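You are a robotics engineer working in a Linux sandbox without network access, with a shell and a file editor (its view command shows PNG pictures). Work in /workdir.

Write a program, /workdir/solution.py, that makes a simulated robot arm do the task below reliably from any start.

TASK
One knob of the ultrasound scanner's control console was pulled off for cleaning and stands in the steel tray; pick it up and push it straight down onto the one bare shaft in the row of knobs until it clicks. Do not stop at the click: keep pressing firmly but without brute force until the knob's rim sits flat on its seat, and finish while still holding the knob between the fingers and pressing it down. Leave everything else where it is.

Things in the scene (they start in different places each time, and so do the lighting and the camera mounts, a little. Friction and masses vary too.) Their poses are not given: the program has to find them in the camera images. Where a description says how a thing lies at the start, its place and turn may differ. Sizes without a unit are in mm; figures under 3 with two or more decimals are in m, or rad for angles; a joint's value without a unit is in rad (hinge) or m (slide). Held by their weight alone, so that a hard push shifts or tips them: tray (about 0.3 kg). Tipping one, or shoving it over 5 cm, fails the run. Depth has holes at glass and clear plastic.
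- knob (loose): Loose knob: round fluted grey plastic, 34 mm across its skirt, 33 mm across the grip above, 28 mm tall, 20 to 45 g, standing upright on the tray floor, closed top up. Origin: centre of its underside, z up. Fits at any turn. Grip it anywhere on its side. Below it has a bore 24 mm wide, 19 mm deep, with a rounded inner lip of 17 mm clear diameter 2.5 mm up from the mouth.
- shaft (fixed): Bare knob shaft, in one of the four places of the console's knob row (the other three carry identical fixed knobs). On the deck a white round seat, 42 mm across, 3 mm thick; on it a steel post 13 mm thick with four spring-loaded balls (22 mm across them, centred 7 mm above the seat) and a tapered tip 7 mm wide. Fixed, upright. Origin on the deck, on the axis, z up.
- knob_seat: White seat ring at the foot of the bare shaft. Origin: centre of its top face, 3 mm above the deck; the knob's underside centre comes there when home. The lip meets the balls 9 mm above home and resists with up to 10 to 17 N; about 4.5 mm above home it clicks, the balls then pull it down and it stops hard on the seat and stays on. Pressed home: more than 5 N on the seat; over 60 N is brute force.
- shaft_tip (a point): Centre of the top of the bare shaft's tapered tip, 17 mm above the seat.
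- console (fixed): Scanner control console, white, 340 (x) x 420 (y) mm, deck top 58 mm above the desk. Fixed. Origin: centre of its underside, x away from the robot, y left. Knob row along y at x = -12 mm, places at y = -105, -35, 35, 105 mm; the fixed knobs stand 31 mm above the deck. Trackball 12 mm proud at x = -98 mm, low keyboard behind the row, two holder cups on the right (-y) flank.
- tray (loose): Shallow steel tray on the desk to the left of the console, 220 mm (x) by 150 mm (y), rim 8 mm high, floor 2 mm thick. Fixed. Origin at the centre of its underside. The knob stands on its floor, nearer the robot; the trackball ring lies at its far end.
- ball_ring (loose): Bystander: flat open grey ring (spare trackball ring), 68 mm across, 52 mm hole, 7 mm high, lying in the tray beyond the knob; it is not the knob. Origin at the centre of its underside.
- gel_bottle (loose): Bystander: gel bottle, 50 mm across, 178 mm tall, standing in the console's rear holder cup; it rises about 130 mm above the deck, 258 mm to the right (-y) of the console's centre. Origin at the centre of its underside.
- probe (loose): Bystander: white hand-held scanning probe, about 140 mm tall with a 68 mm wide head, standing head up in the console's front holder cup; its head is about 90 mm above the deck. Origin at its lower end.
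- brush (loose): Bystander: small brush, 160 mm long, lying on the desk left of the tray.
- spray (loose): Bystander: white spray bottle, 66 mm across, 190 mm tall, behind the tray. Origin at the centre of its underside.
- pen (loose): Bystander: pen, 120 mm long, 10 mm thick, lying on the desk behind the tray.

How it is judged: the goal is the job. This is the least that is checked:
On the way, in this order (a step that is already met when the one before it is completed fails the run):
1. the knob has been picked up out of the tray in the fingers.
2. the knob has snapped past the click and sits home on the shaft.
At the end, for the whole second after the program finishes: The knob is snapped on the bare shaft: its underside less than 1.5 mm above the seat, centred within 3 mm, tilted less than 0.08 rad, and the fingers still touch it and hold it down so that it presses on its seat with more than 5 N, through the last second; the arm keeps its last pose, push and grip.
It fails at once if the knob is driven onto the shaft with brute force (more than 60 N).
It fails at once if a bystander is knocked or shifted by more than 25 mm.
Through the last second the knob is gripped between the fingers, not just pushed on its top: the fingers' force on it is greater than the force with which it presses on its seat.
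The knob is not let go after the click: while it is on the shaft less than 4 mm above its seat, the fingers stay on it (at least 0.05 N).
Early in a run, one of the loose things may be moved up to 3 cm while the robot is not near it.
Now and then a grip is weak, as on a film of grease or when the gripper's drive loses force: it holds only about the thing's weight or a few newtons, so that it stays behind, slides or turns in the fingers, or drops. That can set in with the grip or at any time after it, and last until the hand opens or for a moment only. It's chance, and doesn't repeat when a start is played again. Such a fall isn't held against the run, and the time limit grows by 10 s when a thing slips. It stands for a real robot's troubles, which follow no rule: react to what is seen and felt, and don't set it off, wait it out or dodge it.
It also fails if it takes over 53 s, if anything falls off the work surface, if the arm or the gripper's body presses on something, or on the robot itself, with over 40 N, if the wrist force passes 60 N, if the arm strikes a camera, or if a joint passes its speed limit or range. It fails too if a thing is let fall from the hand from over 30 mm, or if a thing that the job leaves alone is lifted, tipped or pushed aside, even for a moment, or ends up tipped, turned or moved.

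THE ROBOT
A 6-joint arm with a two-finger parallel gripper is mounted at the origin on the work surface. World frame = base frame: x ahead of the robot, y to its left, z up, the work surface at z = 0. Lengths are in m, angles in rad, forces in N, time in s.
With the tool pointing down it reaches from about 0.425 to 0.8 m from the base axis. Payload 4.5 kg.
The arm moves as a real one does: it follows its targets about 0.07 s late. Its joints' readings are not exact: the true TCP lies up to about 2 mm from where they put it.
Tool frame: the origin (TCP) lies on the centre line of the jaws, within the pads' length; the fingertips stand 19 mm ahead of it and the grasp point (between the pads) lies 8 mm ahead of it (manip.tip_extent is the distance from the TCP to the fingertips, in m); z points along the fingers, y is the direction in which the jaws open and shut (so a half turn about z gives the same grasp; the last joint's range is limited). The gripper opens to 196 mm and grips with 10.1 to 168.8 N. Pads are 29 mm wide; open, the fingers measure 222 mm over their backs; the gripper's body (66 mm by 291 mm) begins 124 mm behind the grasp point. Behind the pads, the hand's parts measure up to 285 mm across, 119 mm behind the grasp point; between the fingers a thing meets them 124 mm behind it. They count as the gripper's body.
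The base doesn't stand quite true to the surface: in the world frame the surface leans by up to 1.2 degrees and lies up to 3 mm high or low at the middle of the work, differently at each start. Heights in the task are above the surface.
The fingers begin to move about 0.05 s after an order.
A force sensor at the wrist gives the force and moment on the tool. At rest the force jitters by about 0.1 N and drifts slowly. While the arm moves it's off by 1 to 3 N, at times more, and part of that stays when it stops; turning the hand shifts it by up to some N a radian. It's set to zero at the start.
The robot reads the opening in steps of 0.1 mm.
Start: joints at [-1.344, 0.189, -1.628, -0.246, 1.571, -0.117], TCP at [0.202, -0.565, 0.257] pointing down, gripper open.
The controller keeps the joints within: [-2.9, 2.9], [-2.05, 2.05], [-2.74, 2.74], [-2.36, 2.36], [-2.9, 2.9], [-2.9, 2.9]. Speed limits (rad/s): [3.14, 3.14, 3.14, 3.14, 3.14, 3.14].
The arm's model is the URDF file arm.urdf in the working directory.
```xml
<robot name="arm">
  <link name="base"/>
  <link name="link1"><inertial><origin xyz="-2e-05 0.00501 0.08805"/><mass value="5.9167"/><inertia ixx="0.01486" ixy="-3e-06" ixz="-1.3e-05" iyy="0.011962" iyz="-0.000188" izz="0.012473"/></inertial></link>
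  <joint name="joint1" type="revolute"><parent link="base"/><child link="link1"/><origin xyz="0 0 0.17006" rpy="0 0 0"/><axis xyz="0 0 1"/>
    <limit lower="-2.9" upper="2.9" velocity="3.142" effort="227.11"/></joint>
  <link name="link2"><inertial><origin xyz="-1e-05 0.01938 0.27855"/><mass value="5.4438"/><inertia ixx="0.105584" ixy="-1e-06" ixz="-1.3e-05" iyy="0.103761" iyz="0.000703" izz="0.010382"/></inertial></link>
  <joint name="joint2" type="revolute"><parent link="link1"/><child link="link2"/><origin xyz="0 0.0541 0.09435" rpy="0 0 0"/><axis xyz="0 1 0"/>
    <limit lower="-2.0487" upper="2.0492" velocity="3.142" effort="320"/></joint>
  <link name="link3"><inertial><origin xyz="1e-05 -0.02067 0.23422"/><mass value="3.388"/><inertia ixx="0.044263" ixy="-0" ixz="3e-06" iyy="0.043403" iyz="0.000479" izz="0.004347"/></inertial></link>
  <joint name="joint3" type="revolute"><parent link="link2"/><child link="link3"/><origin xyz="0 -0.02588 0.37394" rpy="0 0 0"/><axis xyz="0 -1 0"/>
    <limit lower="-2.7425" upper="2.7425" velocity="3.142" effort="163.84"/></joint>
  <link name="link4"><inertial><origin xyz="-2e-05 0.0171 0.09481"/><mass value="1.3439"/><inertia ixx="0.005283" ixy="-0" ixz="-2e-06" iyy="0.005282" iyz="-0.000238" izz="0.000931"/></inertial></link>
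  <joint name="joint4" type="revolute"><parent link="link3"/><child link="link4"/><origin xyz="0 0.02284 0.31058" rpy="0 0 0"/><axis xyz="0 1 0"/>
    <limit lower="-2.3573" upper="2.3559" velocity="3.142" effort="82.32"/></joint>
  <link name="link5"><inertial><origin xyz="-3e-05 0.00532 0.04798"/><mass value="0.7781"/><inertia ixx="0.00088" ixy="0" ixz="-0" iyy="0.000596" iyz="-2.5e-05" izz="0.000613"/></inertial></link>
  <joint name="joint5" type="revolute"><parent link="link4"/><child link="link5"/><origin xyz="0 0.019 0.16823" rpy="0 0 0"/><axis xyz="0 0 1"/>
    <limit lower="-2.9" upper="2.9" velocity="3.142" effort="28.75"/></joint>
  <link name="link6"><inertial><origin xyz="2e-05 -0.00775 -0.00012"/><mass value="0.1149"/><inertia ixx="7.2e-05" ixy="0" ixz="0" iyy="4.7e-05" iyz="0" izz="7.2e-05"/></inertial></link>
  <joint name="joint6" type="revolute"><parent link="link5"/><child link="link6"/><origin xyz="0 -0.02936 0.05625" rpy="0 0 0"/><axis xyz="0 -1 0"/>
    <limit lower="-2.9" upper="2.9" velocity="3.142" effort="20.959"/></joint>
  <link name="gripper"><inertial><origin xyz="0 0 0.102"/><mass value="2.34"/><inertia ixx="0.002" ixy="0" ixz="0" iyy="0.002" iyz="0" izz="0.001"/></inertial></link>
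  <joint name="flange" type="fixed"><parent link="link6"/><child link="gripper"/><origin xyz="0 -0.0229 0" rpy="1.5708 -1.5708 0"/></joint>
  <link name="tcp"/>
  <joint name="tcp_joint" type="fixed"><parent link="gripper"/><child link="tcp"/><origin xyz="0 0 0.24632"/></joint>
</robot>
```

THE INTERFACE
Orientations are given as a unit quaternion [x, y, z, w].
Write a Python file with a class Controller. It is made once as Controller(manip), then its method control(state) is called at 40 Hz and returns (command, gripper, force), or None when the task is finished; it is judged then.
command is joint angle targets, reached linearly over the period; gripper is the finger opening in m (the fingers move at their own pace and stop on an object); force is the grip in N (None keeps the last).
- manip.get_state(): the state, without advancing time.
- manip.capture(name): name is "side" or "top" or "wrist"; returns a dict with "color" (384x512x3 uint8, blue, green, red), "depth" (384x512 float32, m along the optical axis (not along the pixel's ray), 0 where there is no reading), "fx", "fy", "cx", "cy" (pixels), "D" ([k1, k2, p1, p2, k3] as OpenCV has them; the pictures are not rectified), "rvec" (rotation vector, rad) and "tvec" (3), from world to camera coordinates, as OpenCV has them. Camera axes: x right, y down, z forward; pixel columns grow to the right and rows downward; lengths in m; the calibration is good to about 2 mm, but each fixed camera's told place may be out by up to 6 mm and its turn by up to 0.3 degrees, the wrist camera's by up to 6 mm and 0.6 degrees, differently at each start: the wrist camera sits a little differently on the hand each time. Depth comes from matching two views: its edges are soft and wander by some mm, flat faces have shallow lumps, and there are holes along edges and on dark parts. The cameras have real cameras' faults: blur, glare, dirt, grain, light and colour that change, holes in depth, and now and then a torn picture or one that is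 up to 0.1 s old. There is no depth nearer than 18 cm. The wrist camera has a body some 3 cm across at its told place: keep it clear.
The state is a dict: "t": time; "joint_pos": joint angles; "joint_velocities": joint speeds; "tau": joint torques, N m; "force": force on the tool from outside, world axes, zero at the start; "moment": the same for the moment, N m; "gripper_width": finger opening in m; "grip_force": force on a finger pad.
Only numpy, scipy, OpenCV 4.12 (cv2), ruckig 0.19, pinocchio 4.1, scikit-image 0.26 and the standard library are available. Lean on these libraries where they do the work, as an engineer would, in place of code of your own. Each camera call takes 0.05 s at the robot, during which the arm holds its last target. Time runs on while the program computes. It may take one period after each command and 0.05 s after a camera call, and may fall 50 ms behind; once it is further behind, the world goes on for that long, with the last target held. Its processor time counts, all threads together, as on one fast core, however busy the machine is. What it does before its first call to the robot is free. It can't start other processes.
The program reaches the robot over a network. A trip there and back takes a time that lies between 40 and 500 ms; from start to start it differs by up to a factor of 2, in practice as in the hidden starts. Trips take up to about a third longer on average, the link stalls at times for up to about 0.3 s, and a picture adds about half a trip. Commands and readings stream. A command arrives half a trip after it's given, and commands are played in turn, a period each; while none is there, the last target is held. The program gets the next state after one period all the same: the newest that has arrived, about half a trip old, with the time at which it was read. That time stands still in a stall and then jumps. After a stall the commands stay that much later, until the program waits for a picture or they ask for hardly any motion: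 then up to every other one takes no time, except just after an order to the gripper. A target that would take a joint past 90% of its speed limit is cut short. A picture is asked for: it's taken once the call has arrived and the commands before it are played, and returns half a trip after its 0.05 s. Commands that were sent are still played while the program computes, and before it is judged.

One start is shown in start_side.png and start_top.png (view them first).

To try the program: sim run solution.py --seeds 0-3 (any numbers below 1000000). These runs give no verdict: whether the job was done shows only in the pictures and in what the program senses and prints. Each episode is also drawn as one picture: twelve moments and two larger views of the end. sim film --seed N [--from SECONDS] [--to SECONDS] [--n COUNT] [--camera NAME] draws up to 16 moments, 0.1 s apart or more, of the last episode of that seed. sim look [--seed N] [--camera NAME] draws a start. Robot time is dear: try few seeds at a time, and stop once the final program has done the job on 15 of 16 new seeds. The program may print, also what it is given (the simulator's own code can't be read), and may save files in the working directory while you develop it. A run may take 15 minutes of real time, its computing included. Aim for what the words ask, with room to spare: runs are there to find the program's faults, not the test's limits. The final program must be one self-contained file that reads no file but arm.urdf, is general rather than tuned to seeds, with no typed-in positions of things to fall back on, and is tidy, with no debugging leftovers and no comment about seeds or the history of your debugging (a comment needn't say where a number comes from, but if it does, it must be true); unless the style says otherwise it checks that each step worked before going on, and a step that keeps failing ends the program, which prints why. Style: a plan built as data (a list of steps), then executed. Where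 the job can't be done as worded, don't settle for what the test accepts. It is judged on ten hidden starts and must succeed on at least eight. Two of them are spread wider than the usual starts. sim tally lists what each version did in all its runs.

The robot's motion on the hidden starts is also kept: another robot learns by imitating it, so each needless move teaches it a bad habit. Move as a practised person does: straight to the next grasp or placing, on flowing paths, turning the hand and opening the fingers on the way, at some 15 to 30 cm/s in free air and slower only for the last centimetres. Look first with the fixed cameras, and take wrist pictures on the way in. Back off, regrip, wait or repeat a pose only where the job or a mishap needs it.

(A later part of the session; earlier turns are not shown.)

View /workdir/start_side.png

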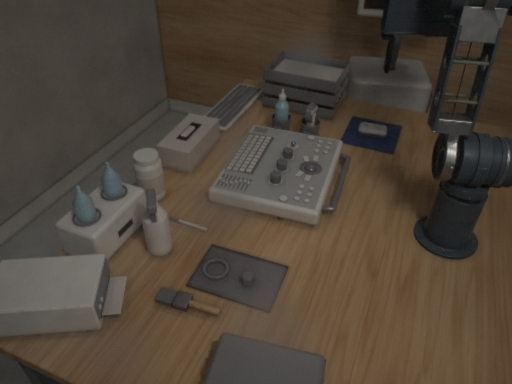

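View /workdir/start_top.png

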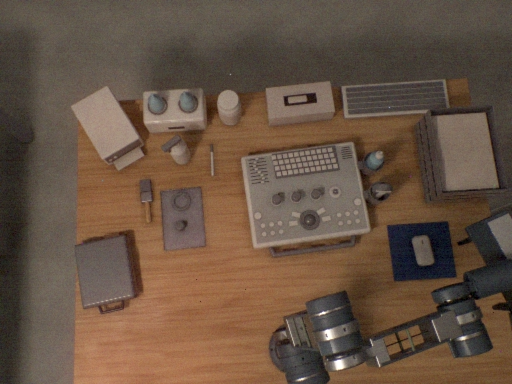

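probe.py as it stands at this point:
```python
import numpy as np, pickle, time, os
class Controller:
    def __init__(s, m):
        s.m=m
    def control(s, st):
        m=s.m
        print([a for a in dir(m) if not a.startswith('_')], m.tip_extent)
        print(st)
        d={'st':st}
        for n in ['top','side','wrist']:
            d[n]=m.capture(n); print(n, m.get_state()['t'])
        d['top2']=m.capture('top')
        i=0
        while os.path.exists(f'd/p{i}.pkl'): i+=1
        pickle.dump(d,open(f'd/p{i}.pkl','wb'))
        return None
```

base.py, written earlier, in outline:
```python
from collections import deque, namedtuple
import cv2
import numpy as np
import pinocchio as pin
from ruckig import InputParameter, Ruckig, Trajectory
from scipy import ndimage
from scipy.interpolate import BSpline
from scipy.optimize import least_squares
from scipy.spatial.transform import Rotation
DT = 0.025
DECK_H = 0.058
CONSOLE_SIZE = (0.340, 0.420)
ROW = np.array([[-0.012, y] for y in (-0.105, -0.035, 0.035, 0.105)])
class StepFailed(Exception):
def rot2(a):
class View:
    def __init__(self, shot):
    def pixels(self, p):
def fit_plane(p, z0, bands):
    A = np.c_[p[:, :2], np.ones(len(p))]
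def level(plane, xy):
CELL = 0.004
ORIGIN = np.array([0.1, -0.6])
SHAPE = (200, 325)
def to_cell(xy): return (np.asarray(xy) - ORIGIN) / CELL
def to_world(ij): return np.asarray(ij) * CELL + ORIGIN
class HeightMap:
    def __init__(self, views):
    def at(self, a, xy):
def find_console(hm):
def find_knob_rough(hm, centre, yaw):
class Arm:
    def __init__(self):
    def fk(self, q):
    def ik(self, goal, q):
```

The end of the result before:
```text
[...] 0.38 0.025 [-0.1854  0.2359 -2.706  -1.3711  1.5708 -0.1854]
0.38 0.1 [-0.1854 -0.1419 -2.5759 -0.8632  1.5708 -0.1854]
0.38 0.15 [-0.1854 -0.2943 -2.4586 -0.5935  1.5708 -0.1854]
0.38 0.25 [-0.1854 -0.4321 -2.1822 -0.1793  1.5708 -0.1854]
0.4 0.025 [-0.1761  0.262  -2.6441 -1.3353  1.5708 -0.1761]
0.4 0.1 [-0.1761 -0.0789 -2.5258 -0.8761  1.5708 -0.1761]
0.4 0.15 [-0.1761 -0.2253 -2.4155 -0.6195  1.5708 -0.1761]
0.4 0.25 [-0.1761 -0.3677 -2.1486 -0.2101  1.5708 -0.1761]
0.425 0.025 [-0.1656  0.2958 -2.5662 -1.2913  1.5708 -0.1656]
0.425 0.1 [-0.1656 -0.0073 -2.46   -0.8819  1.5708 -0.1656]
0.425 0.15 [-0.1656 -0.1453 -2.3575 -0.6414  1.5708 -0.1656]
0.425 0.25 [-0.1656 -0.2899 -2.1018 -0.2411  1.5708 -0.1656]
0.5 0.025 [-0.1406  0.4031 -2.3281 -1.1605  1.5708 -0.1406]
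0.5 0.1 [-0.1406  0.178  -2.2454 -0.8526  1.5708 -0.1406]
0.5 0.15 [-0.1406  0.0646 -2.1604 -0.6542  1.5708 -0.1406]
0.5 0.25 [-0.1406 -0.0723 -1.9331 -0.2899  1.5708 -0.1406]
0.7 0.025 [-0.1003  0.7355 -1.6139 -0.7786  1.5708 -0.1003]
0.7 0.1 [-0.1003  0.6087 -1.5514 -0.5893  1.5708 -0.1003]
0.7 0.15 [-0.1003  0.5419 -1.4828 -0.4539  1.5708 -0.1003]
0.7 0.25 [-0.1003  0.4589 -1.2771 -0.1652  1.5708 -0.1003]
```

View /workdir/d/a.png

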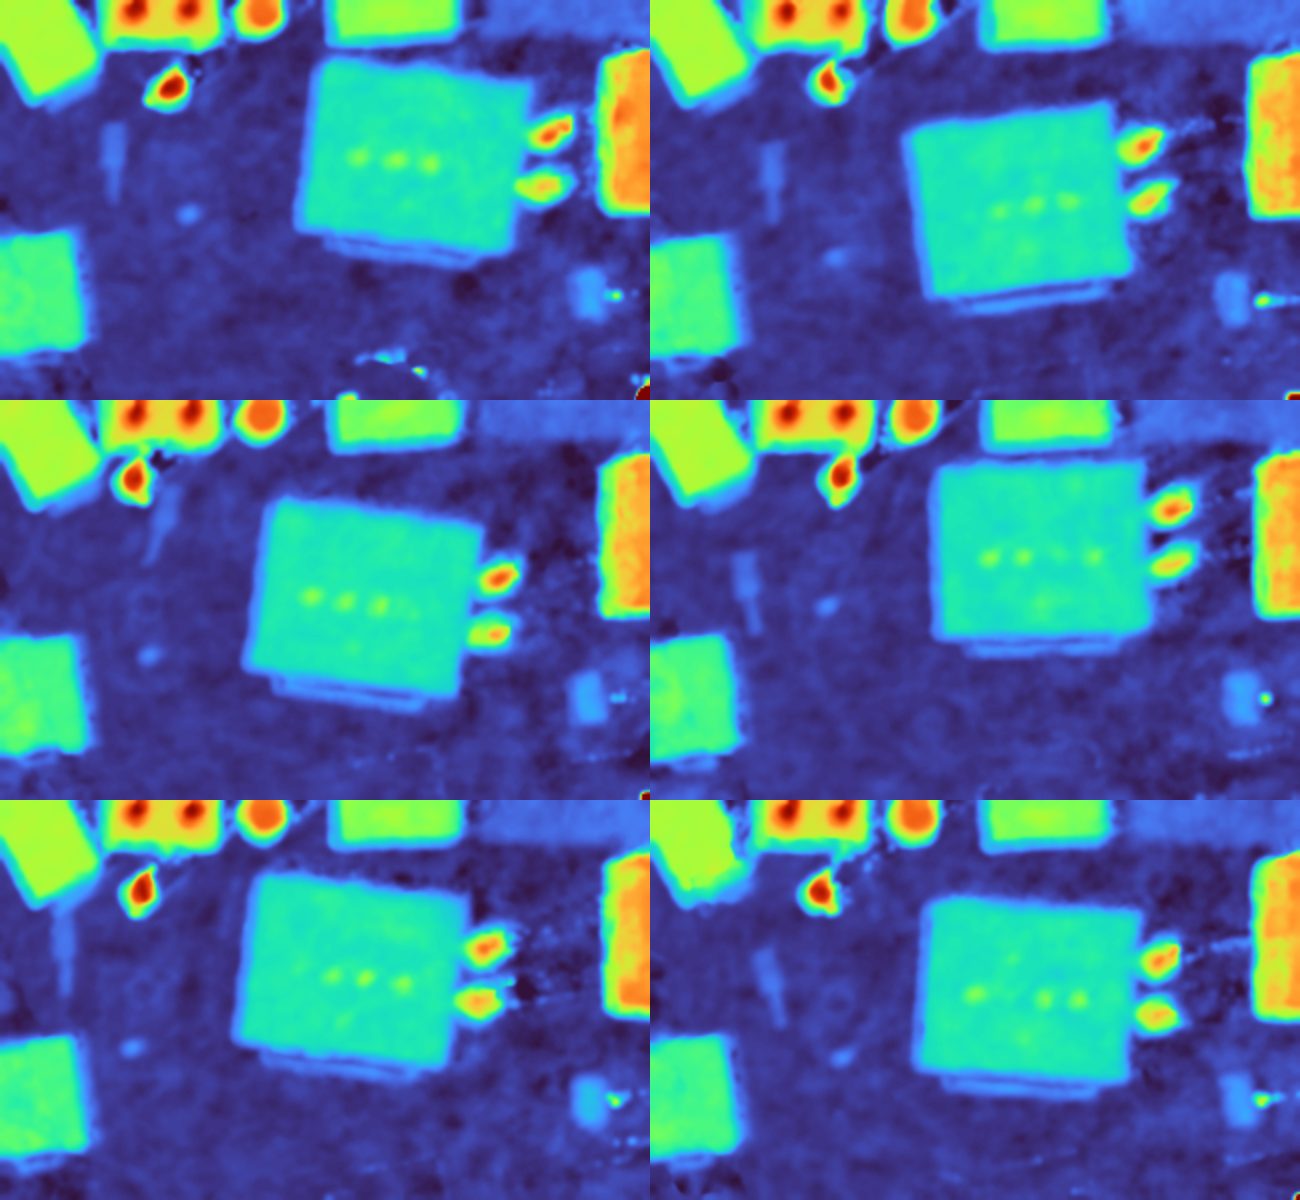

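```bash
cd /workdir; cat base.py > probe.py; cat >> probe.py <<'E'
import pickle,os
np.set_printoptions(precision=4,suppress=True)
class Controller:
    def __init__(s,m):
        s.m=m;s.A=Arm();s.g=s.run();s.w=.196;s.f=60;s.d={'log':[]}
    def control(s,st):
        s.st=st
        try: next(s.g)
        except StopIteration:
            i=0
            while os.path.exists(f'd/q{i}.pkl'): i+=1
            pickle.dump(s.d,open(f'd/q{i}.pkl','wb'));return None
        s.q=s.A.ik(se3(s.p),s.q); s.d['log'].append((s.p.copy(),st))
        return s.q,s.w,s.f
    def mv(s,p,T):
        a=s.p.copy();p=np.array(p)
        for u in np.linspace(0,1,int(T/DT)):
            s.p=a+(p-a)*(10*u**3-15*u**4+6*u**5);yield
        for _ in range(6): yield
    def cap(s,n):
        c=s.m.capture('wrist');s.d[n]=(c,s.m.get_state(),s.p.copy());return View(c)
    def run(s):
        s.q=s.st['joint_pos'];T=s.A.fk(s.q);s.p=np.r_[T.translation,np.arctan2(T.rotation[1,0],T.rotation[0,0])]
        s.d['top']=s.m.capture('top');s.d['side']=s.m.capture('side')
        hm=HeightMap([View(s.d['top']),View(s.d['side'])]);c,yaw,row,b=find_console(hm);k=find_knob_rough(hm,c,yaw)
        s.d['rough']=(k,row,b);s.w=.07
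        yield from s.mv([.52,-.1,.257,-.5],1.8)
        yield from s.mv([k[0]-.02,k[1],.11,0],1.8)
        v=s.cap('k1');p=v.points;p=p[(np.linalg.norm(p[:,:2]-k,axis=1)<.06)&(p[:,2]<.05)];z=np.median(p[:,2]);t=p[p[:,2]>z+.022];k=t[:,:2].mean(0);print(k,z,np.median(t[:,2]))
        yield from s.mv([k[0],k[1],z+.026,0],1)
        s.cap('k2');s.w=0
        for _ in range(40):
            yield
            if _%4==0: print(s.st['t'],s.st['gripper_width'],s.st['grip_force'],s.st['force'])
        s.cap('k3')
        f0=s.st['force']
        for i in range(80):
            s.p[2]-=.00005;yield
            if i%3==0: print(s.p[2].round(5),s.A.fk(s.st['joint_pos']).translation*1000,s.st['force'])
            if s.st['force'][2]>20:break
        yield from s.mv([k[0],k[1],.135,0],1)
        s.cap('k4')
        yield from s.mv([row[b][0]-.045,row[b][1],.135,0],1.8)
        s.cap('s1')
        yield from s.mv([row[b][0]-.045,row[b][1],.115,0],.6)
        s.cap('s2')
E
sim run probe.py --seeds 6-8
cat > a4.py <<'E'
from base import *
import pickle
for i in range(3):
    d=pickle.load(open(f'd/q{i}.pkl','rb'));r=[]
    for n in ['k1','k3','s1','s2']:
        v=View(d[n][0]);z0=-.01 if n[0]=='k' else .05
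        h=cv2.applyColorMap(np.clip((v.xyz[...,2]-z0)/.1*255,0,255).astype(np.uint8),cv2.COLORMAP_TURBO);h[~v.valid]=0
        r.append(np.vstack([cv2.resize(x[110:290,160:400],None,fx=2,fy=2,interpolation=cv2.INTER_CUBIC) for x in (v.color,h)]))
    cv2.imwrite(f'd/w{i}.png',np.hstack(r))
E
python3 a4.py
```

View /workdir/d/w0.png

View /workdir/d/w1.png

View /workdir/d/w2.png

```text
seed 6: ran (15.96 s, 0.07 s of it while the program computed)
  peaks (forces smoothed over 0.04 s; joint_speed as a share of its limit): {'wrist_N': 24.78, 'joint_speed': 0.42}
  printed:
    [ 0.512  -0.1526] [0.4344 0.3443] -0.02940329580529255 [0.0055 0.0254 0.0193 0.0205] [-0.012  0.009]
    knob [0.396 0.284] 0.02041652 0.024651436 second 0.007741484 [0.524 0.504]
    [0.3934 0.2836] 0.012056650834649074 0.03962132545050906
    6.575 0.07003 0.0 [-2.3011 -0.0529 -0.0277]
    6.6333 0.07003 0.0 [-2.0802 -0.3083 -0.075 ]
    6.775 0.07003 0.0 [-2.0466 -0.1009  0.0092]
    6.875 0.06243099999999999 0.0 [-2.028  -0.1986  0.0384]
    6.9667 0.044104 0.0 [-2.2183 -0.2441  0.2026]
    7.075 0.031736999999999994 59.99573310156393 [-2.3844 -0.2509  0.6877]
    7.1667 0.031736999999999994 59.994769097665994 [-2.253  -0.3575  0.7278]
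    7.275 0.031736999999999994 59.99425318428166 [-2.0866 -0.2405  0.6724]
    7.3417 0.031736999999999994 59.99392096840893 [-2.1894 -0.3219  0.6642]
    7.475 0.031736999999999994 59.99373274817572 [-2.3122 -0.169   0.5764]
    0.03801 [393.4365 283.603   38.0399] [-2.2282 -0.2087  0.6967]
    0.03786 [393.436  283.6022  38.0396] [-2.163  -0.2759  0.9068]
    0.03771 [393.4374 283.6029  38.0411] [-2.2936 -0.2473  0.8276]
    0.03756 [393.436  283.6027  38.0405] [-2.3698 -0.2511  0.8426]
    0.03741 [393.4395 283.6036  38.0486] [-2.2296 -0.2627  0.1799]
    0.03726 [393.473  283.6215  38.0389] [-2.7015 -0.3222  0.7026]
    0.03711 [393.6192 283.6974  38.0229] [-2.5611 -0.2307  2.21  ]
    0.03696 [393.6898 283.7346  38.0138] [-2.7371 -0.2902  3.3043]
    0.03681 [393.9078 283.847   37.9937] [-3.2706 -0.4992  6.6541]
    0.03666 [394.0113 283.9005  37.9859] [-3.6897 -0.8776  7.9231]
    0.03651 [394.1451 283.9705  37.9761] [-3.8193 -0.9256  9.1973]
    0.03636 [394.2857 284.0412  37.9684] [-3.8354 -0.9008 10.2178]
    0.03621 [394.4115 284.1061  37.9622] [-4.3716 -1.3198 11.2721]
    0.03606 [394.5633 284.1839  37.9503] [-4.3536 -1.6189 12.2445]
    0.03591 [394.7024 284.2573  37.9433] [-4.2401 -1.0621 13.8056]
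    0.03576 [394.825  284.3202  37.9348] [-4.4277 -1.458  14.7301]
    0.03561 [394.9626 284.3916  37.9243] [-4.8118 -1.8642 15.6124]
    0.03546 [395.0864 284.4555  37.9172] [-4.959  -2.1732 16.5142]
    0.03531 [395.2226 284.5263  37.9079] [-5.0645 -2.3903 17.6951]
    0.03516 [395.3807 284.6062  37.9015] [-5.0718 -2.7064 18.5428]
    0.03501 [395.4848 284.6617  37.8928] [-5.0832 -2.6537 19.614 ]
seed 7: ran (14.75 s, 0.08 s of it while the program computed)
  peaks (forces smoothed over 0.04 s; joint_speed as a share of its limit): {'wrist_N': 23.73, 'joint_speed': 0.38}
  printed:
    [ 0.5584 -0.1534] [0.4368 0.3431] -0.08314135922923782 [0.0232 0.0053 0.0211 0.025 ] [-0.0139  0.0133]
    knob [0.44  0.224] 0.021816233 0.026706744 second 0.005505032 [0.456 0.424]
    [0.4349 0.2289] 0.006709731308365552 0.03432247707023689
    6.075 0.07003 0.0 [-0.9821  0.6464  0.1721]
    6.175 0.07003 0.0 [-1.1041  0.8704  0.1179]
    6.275 0.06392099999999999 0.0 [-0.9429  0.9128  0.3875]
    6.3583 0.04768 0.0 [-1.0798  0.7443  0.4303]
    6.475 0.031886 59.94854275797252 [-0.7986  0.7486  1.2922]
    6.575 0.031886 59.947540509007524 [-0.7747  0.7475  1.0108]
    6.675 0.031886 59.94745857289331 [-0.7428  0.5473  1.1492]
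    6.775 0.031886 59.94669247404772 [-1.0081  0.5742  1.0557]
    6.8667 0.031886 59.94754132085262 [-1.15    0.8041  1.1768]
    6.975 0.031886 59.94723022970959 [-0.9221  0.602   1.4094]
    0.03266 [434.886  228.8577  32.6866] [-0.7042  0.6288  1.1144]
    0.03251 [434.8858 228.8579  32.686 ] [-0.744   0.677   1.1352]
    0.03236 [434.8883 228.8577  32.6883] [-0.7135  0.7113  1.0331]
    0.03221 [434.8854 228.8584  32.6865] [-0.7172  0.6371  1.2572]
    0.03206 [434.9334 228.875   32.6862] [-1.1984  0.7905  1.1875]
    0.03191 [435.0969 228.9334  32.6724] [-1.2416  0.9516  2.3068]
    0.03176 [435.2383 228.9844  32.6544] [-1.7182  0.4708  4.2475]
    0.03161 [435.4433 229.0558  32.6299] [-1.7003  0.3868  6.7972]
    0.03146 [435.5852 229.1078  32.6225] [-2.198   0.1663  8.0693]
    0.03131 [435.7012 229.1506  32.6169] [-2.5032 -0.0098  9.2926]
    0.03116 [435.8453 229.2     32.6061] [-2.5894 -0.0601 10.218 ]
    0.03101 [436.0083 229.2562  32.5981] [-2.8525 -0.177  11.4224]
    0.03086 [436.1706 229.3151  32.5913] [-3.0168 -0.5116 12.3322]
    0.03071 [436.3165 229.3681  32.5854] [-3.137  -1.1465 13.2919]
    0.03056 [436.4793 229.423   32.5787] [-3.5663 -0.9391 14.5079]
    0.03041 [436.6057 229.4695  32.5731] [-3.6616 -0.7317 16.2787]
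    0.03026 [436.7665 229.5253  32.5659] [-4.2283 -0.9693 17.6607]
    0.03011 [436.8934 229.5711  32.5601] [-4.3007 -1.1683 19.0297]
    0.02996 [437.0388 229.6231  32.5553] [-4.7688 -1.5337 20.203 ]
seed 8: ran (14.64 s, 0.08 s of it while the program computed)
  peaks (forces smoothed over 0.04 s; joint_speed as a share of its limit): {'wrist_N': 23.23, 'joint_speed': 0.38}
  printed:
    [ 0.5101 -0.1327] [0.3415 0.4238] 0.10308159479888168 [0.02   0.0057 0.0224 0.0199] [-0.014   0.0011]
    knob [0.392 0.232] 0.020503284 0.025798157 second 0.009876497 [0.472 0.42 ]
    [0.3901 0.2424] 0.004639866602861142 0.032145592225038266
    6.1167 0.07003 0.0 [2.8221 0.1415 0.1083]
    6.2083 0.07003 0.0 [ 2.5233 -0.1478  0.4402]
    6.3167 0.068391 0.0 [2.7148 0.0124 0.2225]
    6.4167 0.051255999999999996 0.0 [2.5499 0.0417 0.3395]
    6.5083 0.032035 61.30931312982771 [ 2.9314 -0.5993  0.4138]
    6.6167 0.031886 59.9976799545766 [2.6839 0.1632 0.3804]
    6.725 0.031886 59.997454242475214 [2.6194 0.0704 0.5247]
    6.8167 0.031886 59.997757808050665 [ 2.791  -0.0769  0.3639]
    6.9167 0.031886 59.997447139248834 [ 2.5318 -0.0476  0.5764]
    7.025 0.031886 59.99706618327764 [ 2.7325 -0.0752  0.4287]
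    0.03059 [390.0337 242.3728  30.601 ] [2.6887 0.1804 0.3113]
    0.03044 [390.0309 242.372   30.5998] [ 2.6659 -0.1524  0.449 ]
    0.03029 [390.0297 242.3721  30.5984] [ 2.6881 -0.0639  0.4671]
    0.03014 [390.1014 242.4037  30.644 ] [2.7011 0.1138 0.2074]
    0.02999 [390.1904 242.4408  30.6115] [ 2.6525 -0.0219 -0.0524]
    0.02984 [390.3574 242.509   30.5772] [2.2926 0.0344 2.6468]
    0.02969 [390.5222 242.5809  30.5619] [ 1.5724 -0.0066  5.4461]
    0.02954 [390.6642 242.6406  30.5495] [ 1.0463 -0.625   7.1832]
    0.02939 [390.8517 242.7207  30.5371] [ 0.8398 -0.5447  9.1334]
    0.02924 [390.9853 242.778   30.5291] [ 0.4729 -0.8463 10.3054]
    0.02909 [391.1346 242.8403  30.5195] [-0.1398 -0.9895 11.5257]
    0.02894 [391.2821 242.9034  30.5084] [-0.2205 -1.5963 13.1296]
    0.02879 [391.4014 242.9562  30.5052] [-0.3672 -1.3968 13.3695]
    0.02864 [391.5822 243.0302  30.4924] [-0.636  -1.2687 15.0596]
    0.02849 [391.7491 243.0998  30.4815] [-0.9185 -1.2967 16.7297]
    0.02834 [391.8806 243.1557  30.4722] [-1.4406 -1.3776 17.6808]
    0.02819 [392.0415 243.2254  30.4636] [-1.6235 -1.723  19.1624]
seed 6 drawn, picture: /workdir/pics/film_9_6.png
seed 7 drawn, picture: /workdir/pics/film_9_7.png
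seed 8 drawn, picture: /workdir/pics/film_9_8.png
3 run
```

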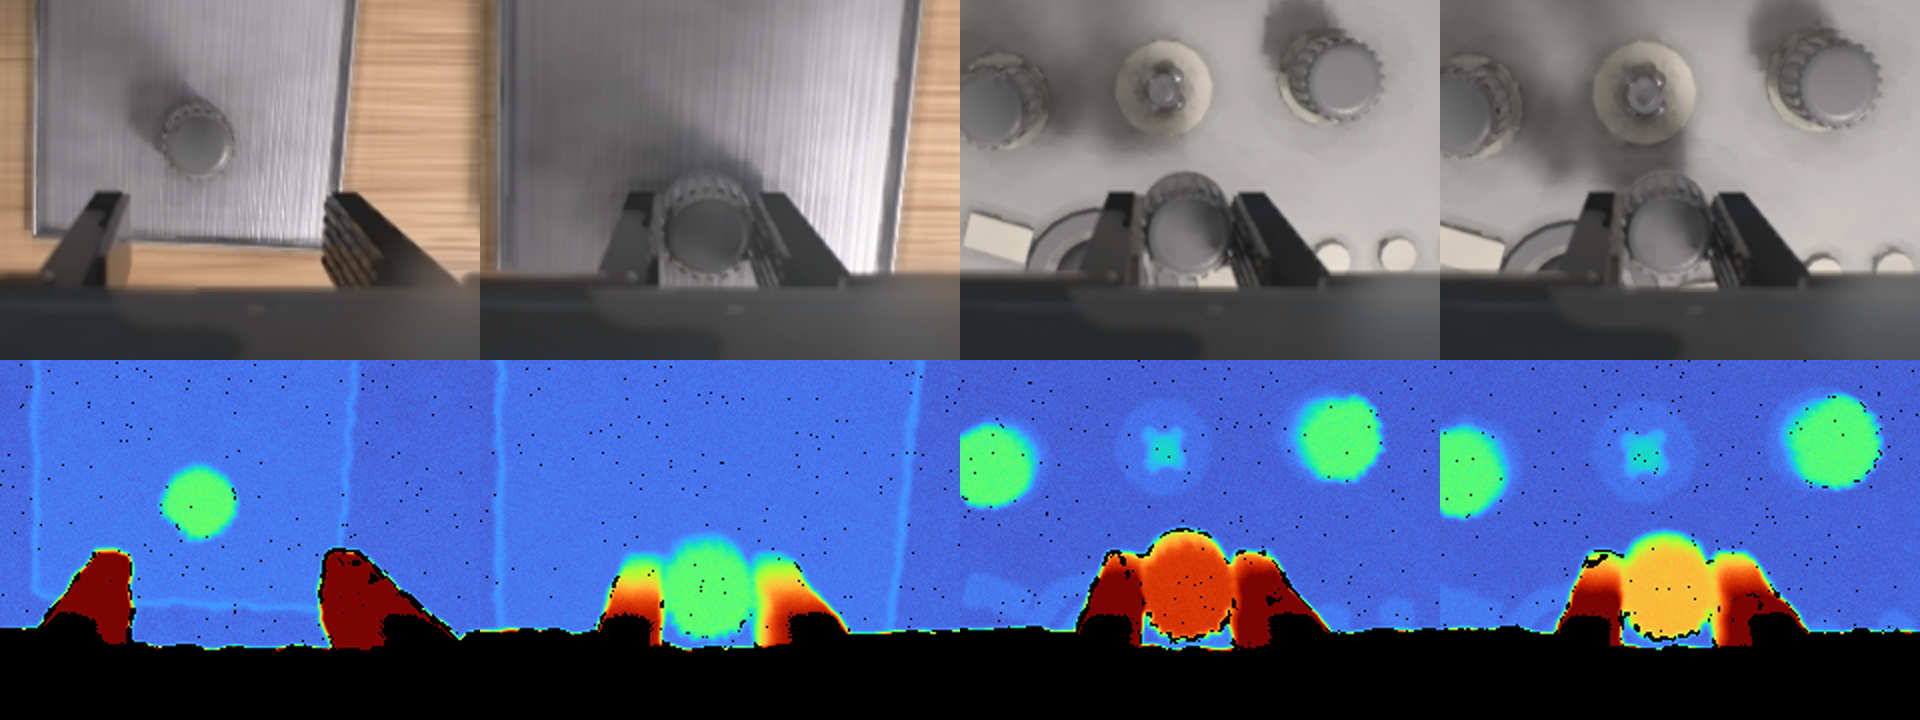

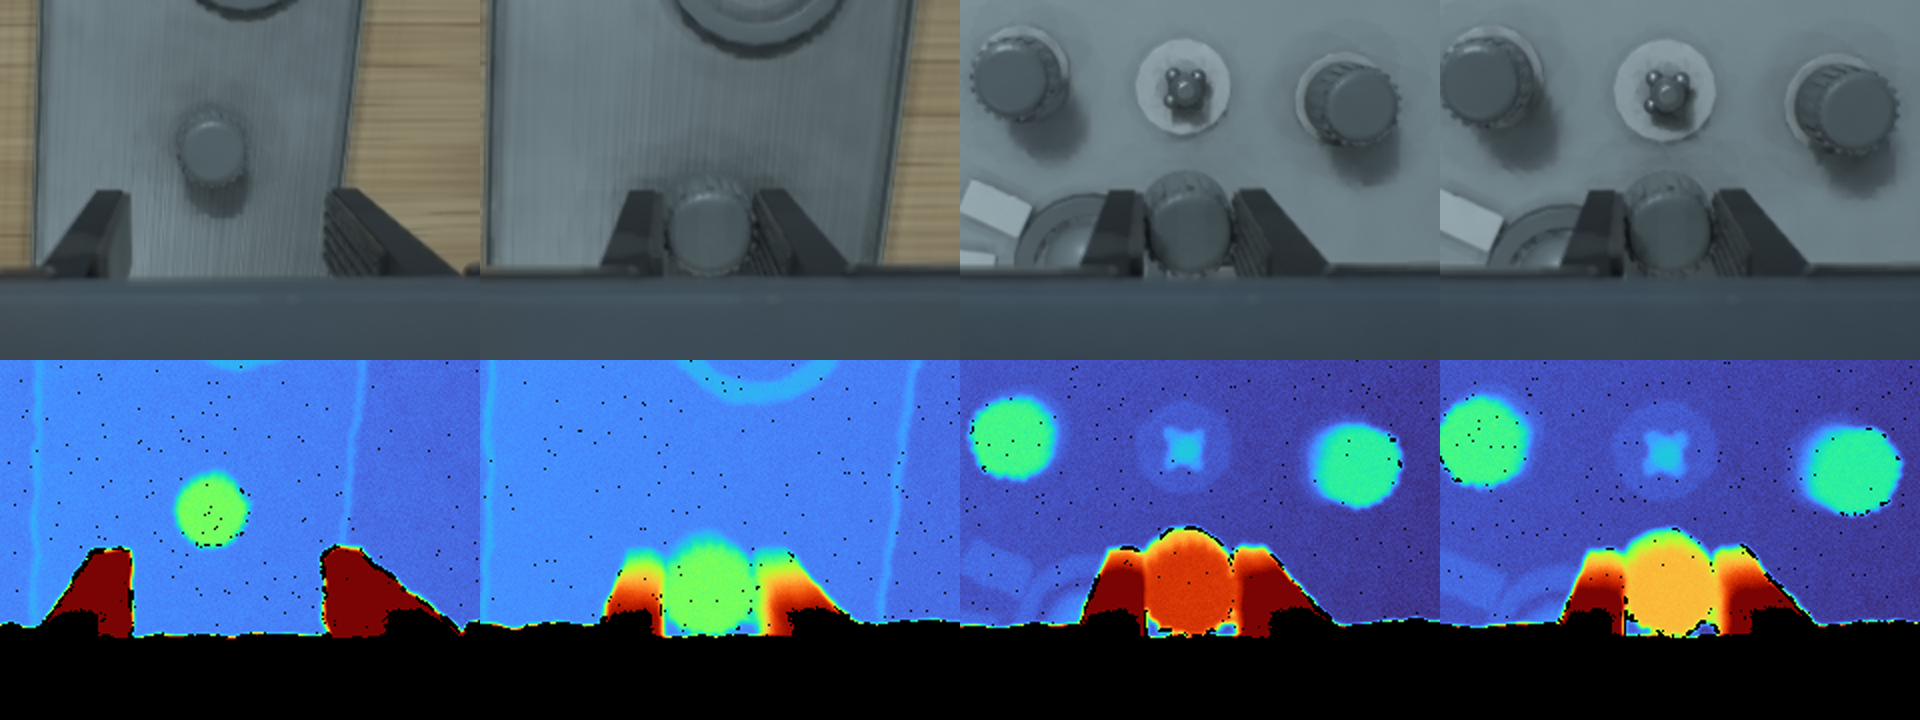

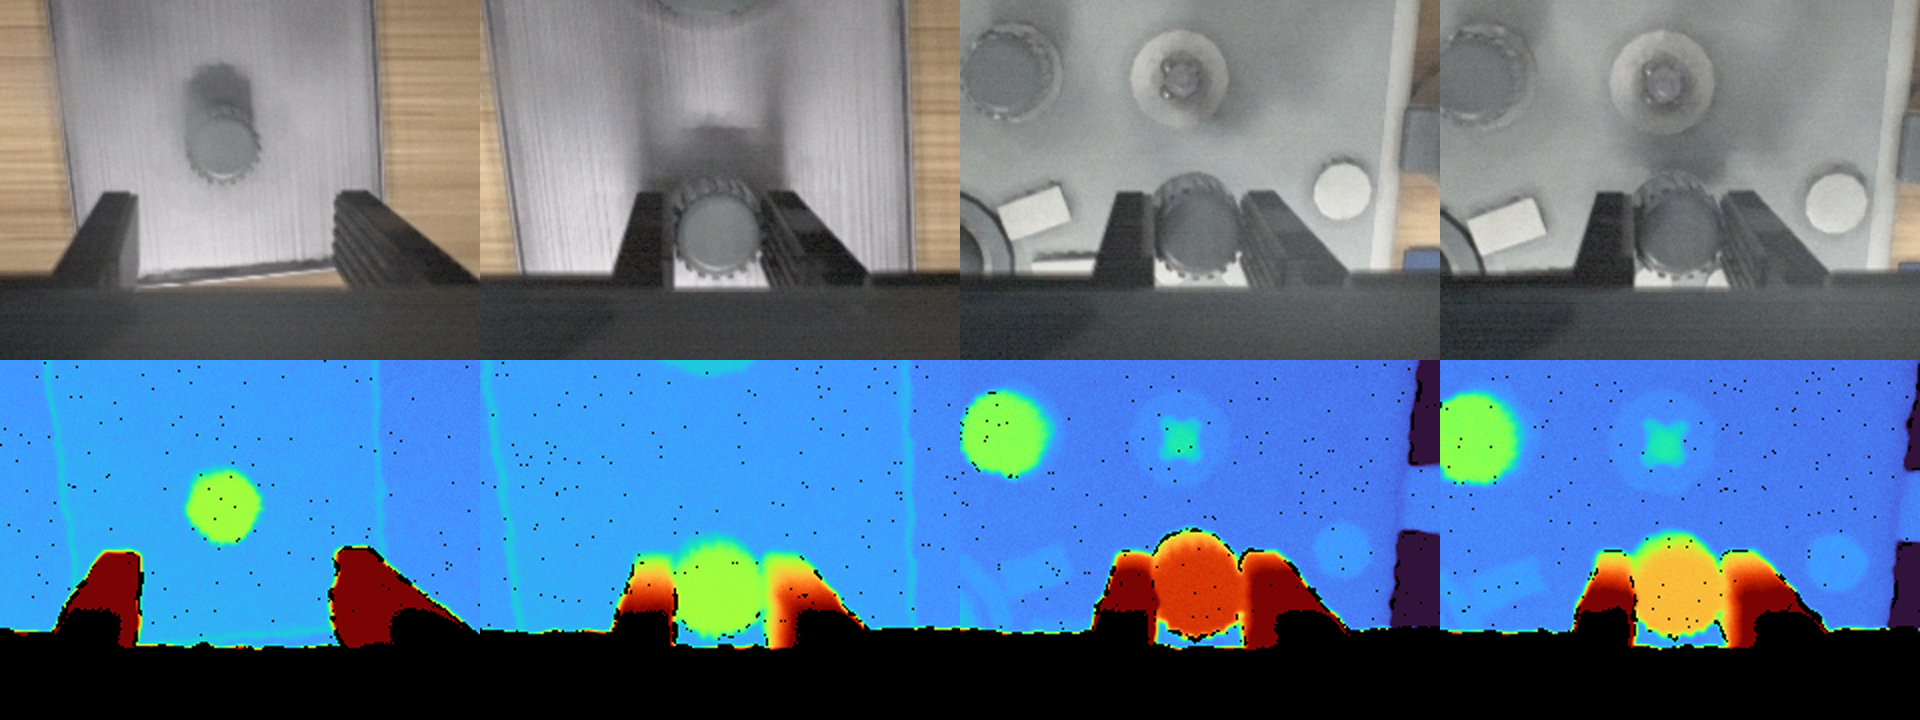

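```bash
cd /workdir; cat > a5.py <<'E'
from base import *
import pickle
np.set_printoptions(precision=3,suppress=True,linewidth=200)
A=Arm()
for i in range(3):
    d=pickle.load(open(f'd/q{i}.pkl','rb'));L=d['log']
    t0=d['k3'][1]['t'];j=next(j for j,(p,s) in enumerate(L) if s['t']>=t0);s0=L[j][1]
    for k in range(j+15,j+56,10):
        p=L[k-7][0];s=L[k][1];q=s['joint_pos'];qc=A.ik(se3(p),q)
        J=pin.computeFrameJacobian(A.model,A.data,q,A.tcp,pin.LOCAL_WORLD_ALIGNED)
        print((q-qc)*1e3,J[:3].T@(s['force']-s0['force']),s['tau']-s0['tau'],s['moment']-s0['moment'])
    for n in ['k1','k2','k3','k4','s1','s2']:
        c,s,p=d[n];v=View(c);T=A.fk(s['joint_pos']);P=(v.points-T.translation)@T.rotation
        k=P[(np.hypot(P[:,0],P[:,1])<.009)&(P[:,2]<.03)]
        print(n,(T.translation-p[:3])*1e3,(v.eye-T.translation)@T.rotation*1e3,s['force'],fit_plane(k,np.median(k[:,2]),(.002,.001)) if len(k)>30 else '')
    print([ (round(s['t'],2),round(s['force'][2],1)) for p,s in L[j+60::6]])
    # fingers in the tool frame
    o=[]
    for n in ['k1','s1','s2']:
      c,s,p=d[n];v=View(c);T=A.fk(s['joint_pos']);P=(v.points-T.translation)@T.rotation;P=P[P[:,2]<.035]
      im=np.zeros((800,600,3),np.uint8)
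      col=cv2.applyColorMap(np.clip((P[:,2]+.04)/.075*255,0,255).astype(np.uint8),cv2.COLORMAP_TURBO)[:,0]
      im[::50]=60;im[:,::50]=60;im[200]=im[600]=im[:,300]=160
      for (x,y,z),c in zip(P,col):
        cv2.circle(im,(int(300+y*5000),int(200-x*5000)),1,c.tolist(),-1);cv2.circle(im,(int(300+y*5000),int(600+z*5000)),1,c.tolist(),-1)
      o.append(im)
    cv2.imwrite(f'd/w{i}.png',np.hstack(o))
E
python3 a5.py | sed 's/np.float64//g'
```

View /workdir/d/w2.png

View /workdir/pics/film_9_6.png

```text
[ 0.009 -0.916  0.33   0.397 -0.018 -0.001] [ 0.039 -0.962  0.536 -0.399  0.006 -0.   ] [-0.032  3.775 -1.009  0.138 -0.006  0.005] [-0.069  0.162  0.002]
[ 0.012 -1.188  0.794 -0.395 -0.021  0.002] [ 0.152 -3.578  1.643 -1.335 -0.011 -0.   ] [-0.058  6.296 -2.425  1.123 -0.001 -0.002] [-0.295  0.568  0.001]
[ 0.011 -1.692  1.243 -0.806 -0.028 -0.001] [ 0.196 -5.238  2.443 -1.975 -0.028 -0.   ] [-0.052  7.839 -3.399  1.749  0.016  0.003] [-0.432  0.807 -0.008]
[ 0.013 -1.982  1.691 -1.62  -0.032  0.002] [ 0.394 -6.886  3.236 -2.615  0.055 -0.   ] [-0.054  9.619 -4.501  2.47   0.    -0.008] [-0.594  1.063 -0.01 ]
[ 0.018 -2.438  2.14  -2.127 -0.036  0.002] [ 0.528 -8.831  4.068 -3.327  0.078 -0.   ] [-0.06  11.206 -5.49   3.139  0.003  0.   ] [-0.802  1.472 -0.014]
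k1 [0.142 0.004 0.228] [  69.794  -14.883 -226.36 ] [2.734 0.284 0.203] 
k2 [-0.058 -0.03  -0.042] [  69.808  -14.828 -226.201] [2.664 0.086 0.107] [ 0.012  0.025 -0.002]
k3 [-0.058 -0.024 -0.039] [  69.811  -14.885 -226.295] [ 2.653 -0.061  0.483] [ 0.004  0.019 -0.002]
k4 [-0.295 -0.102 -0.559] [  69.799  -14.88  -226.139] [ 2.644  0.351 -0.145] [ 0.009  0.003 -0.002]
s1 [0.019 0.301 0.05 ] [  69.768  -14.913 -226.359] [ 2.486  0.637 -0.249] [ 0.013  0.015 -0.002]
s2 [-0.021 -0.001 -0.126] [  69.811  -14.884 -226.292] [ 2.73   0.618 -0.425] [ 0.025  0.009 -0.002]
[(8.88, (22.3)), (9.03, (-3.4)), (9.18, (-1.8)), (9.33, (-0.6)), (9.47, (-0.8)), (9.63, (1.5)), (9.78, (1.0)), (10.17, (-0.1)), (10.31, (-0.5)), (10.47, (-1.1)), (10.62, (0.5)), (10.76, (-1.3)), (10.92, (-0.6)), (11.02, (-1.6)), (11.02, (-1.6)), (11.37, (-1.3)), (11.51, (0.7)), (11.67, (-1.1)), (11.82, (0.7)), (11.97, (0.2)), (12.47, (-0.0)), (12.61, (-0.0)), (12.76, (0.4)), (12.9, (-1.7))]
[-0.002 -1.076  0.32   0.775  0.035 -0.076] [ 0.263 -0.488  0.19  -0.149  0.145 -0.   ] [ 0.008  4.69  -0.911 -0.584 -0.011  0.026] [-0.026  0.167  0.   ]
[ 0.    -1.247  0.755 -0.155  0.037 -0.077] [ 0.111 -3.213  1.69  -1.188  0.001 -0.   ] [-0.004  7.242 -2.362  0.524 -0.025  0.053] [-0.108  0.415  0.002]
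[-0.002 -1.594  1.174 -0.859  0.033 -0.073] [ 0.115 -4.71   2.369 -1.696 -0.038 -0.   ] [-0.009  8.988 -3.339  1.215 -0.019  0.047] [-0.182  0.607 -0.014]
[-0.    -2.047  1.588 -1.36   0.032 -0.075] [ 0.085 -6.652  3.478 -2.462 -0.087 -0.   ] [-0.003 10.672 -4.254  1.846 -0.025  0.051] [-0.302  0.839 -0.017]
[-0.001 -2.507  2.003 -1.847  0.028 -0.075] [ 0.036 -8.199  3.987 -2.904 -0.18  -0.   ] [-0.002 12.378 -5.166  2.449 -0.023  0.051] [-0.439  1.119 -0.012]
k1 [ 0.107 -0.054  0.174] [  69.8    -14.892 -226.357] [-1.048  0.669  0.114] 
k2 [-0.095  0.063 -0.048] [  69.758  -14.989 -226.292] [-0.858  0.81   0.107] [ 0.011  0.018 -0.002]
k3 [-0.021  0.    -0.024] [  69.808  -14.895 -226.294] [-0.738  0.779  1.079] [ 0.014  0.01  -0.002]
k4 [-0.334 -0.133 -0.662] [  69.79   -14.888 -226.136] [-0.652  0.538 -0.356] [ 0.003  0.021 -0.002]
s1 [0.018 0.312 0.011] [  69.78   -14.908 -226.312] [-0.714  0.522 -0.355] [ 0.006 -0.007 -0.002]
s2 [-0.027 -0.014 -0.129] [  69.809  -14.894 -226.292] [-1.017  0.32  -0.149] [ 0.008  0.008 -0.002]
[(8.82, (22.4)), (8.97, (15.1)), (9.12, (-4.1)), (9.25, (-3.2)), (9.42, (-1.0)), (9.57, (0.5)), (9.72, (1.0)), (10.12, (-0.4)), (10.27, (-0.5)), (10.39, (0.1)), (10.57, (1.2)), (10.72, (0.5)), (10.84, (2.1)), (11.02, (-0.5)), (11.16, (-2.4)), (11.31, (0.1)), (11.37, (-2.2)), (11.37, (-2.2)), (11.76, (-0.3)), (11.92, (1.0)), (12.46, (-0.3)), (12.61, (-0.3)), (12.76, (1.0)), (12.9, (0.8)), (13.06, (-0.6))]
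[-0.016 -1.483  0.179  1.305  0.002  0.022] [ 0.09   0.104 -0.272  0.14   0.035 -0.   ] [ 0.02   4.697  0.063 -0.405 -0.002  0.005] [-0.015  0.053  0.005]
[-0.014 -1.788  0.622  0.653  0.001 -0.106] [ 0.083 -2.793  1.471 -1.026 -0.012 -0.   ] [ 0.071  7.288 -1.159  0.647  0.008  0.044] [-0.218  0.347 -0.003]
[-0.013 -2.268  1.08   0.306 -0.009 -0.104] [ 0.166 -4.453  2.441 -1.684  0.012 -0.   ] [ 0.054  8.793 -2.179  1.271 -0.009  0.033] [-0.355  0.51  -0.008]
[-0.015 -2.645  1.535 -0.266 -0.012 -0.101] [ 0.132 -6.184  3.546 -2.417 -0.028 -0.   ] [ 0.056 10.367 -3.212  1.906 -0.001  0.045] [-0.49   0.68  -0.001]
[-0.016 -3.065  1.988 -0.741 -0.015 -0.106] [-0.136 -7.54   4.187 -2.889 -0.232 -0.   ] [ 0.067 11.876 -4.223  2.498 -0.003  0.044] [-0.617  0.827  0.002]
k1 [ 0.004 -0.064  0.112] [  69.641  -14.756 -226.203] [-2.341 -0.472 -0.045] 
k2 [0.045 0.108 0.039] [  69.811  -14.989 -226.367] [-2.399 -0.425  0.1  ] [ 0.027  0.026 -0.002]
k3 [ 0.012 -0.002 -0.016] [  69.809  -14.892 -226.298] [-2.202 -0.404  0.814] [ 0.021  0.029 -0.002]
k4 [-0.202 -0.129 -0.416] [  69.749  -14.858 -225.91 ] [-2.588 -0.314 -0.193] [ 0.027  0.012 -0.002]
s1 [-0.087  0.127  0.079] [  69.726  -14.949 -226.384] [-2.029 -0.563 -0.087] [ 0.005  0.008 -0.002]
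s2 [ 0.022  0.047 -0.108] [  69.809  -14.891 -226.295] [-2.003 -0.103  0.006] [ 0.     0.01  -0.002]
[(9.44, (19.6)), (9.6, (22.2)), (9.73, (24.0)), (9.9, (9.8)), (10.06, (-2.2)), (10.18, (-1.0)), (10.36, (-0.3)), (10.48, (0.7)), (11.09, (-0.1)), (11.21, (-0.2)), (11.39, (-0.2)), (11.55, (0.6)), (11.67, (0.1)), (11.84, (0.6)), (11.99, (0.7)), (12.14, (1.6)), (12.22, (0.5)), (12.45, (-0.2)), (12.6, (-0.8)), (12.75, (0.4)), (12.88, (1.1)), (13.45, (-0.2)), (13.61, (-0.0)), (13.77, (0.5)), (13.88, (1.4)), (14.07, (-0.4))]
```

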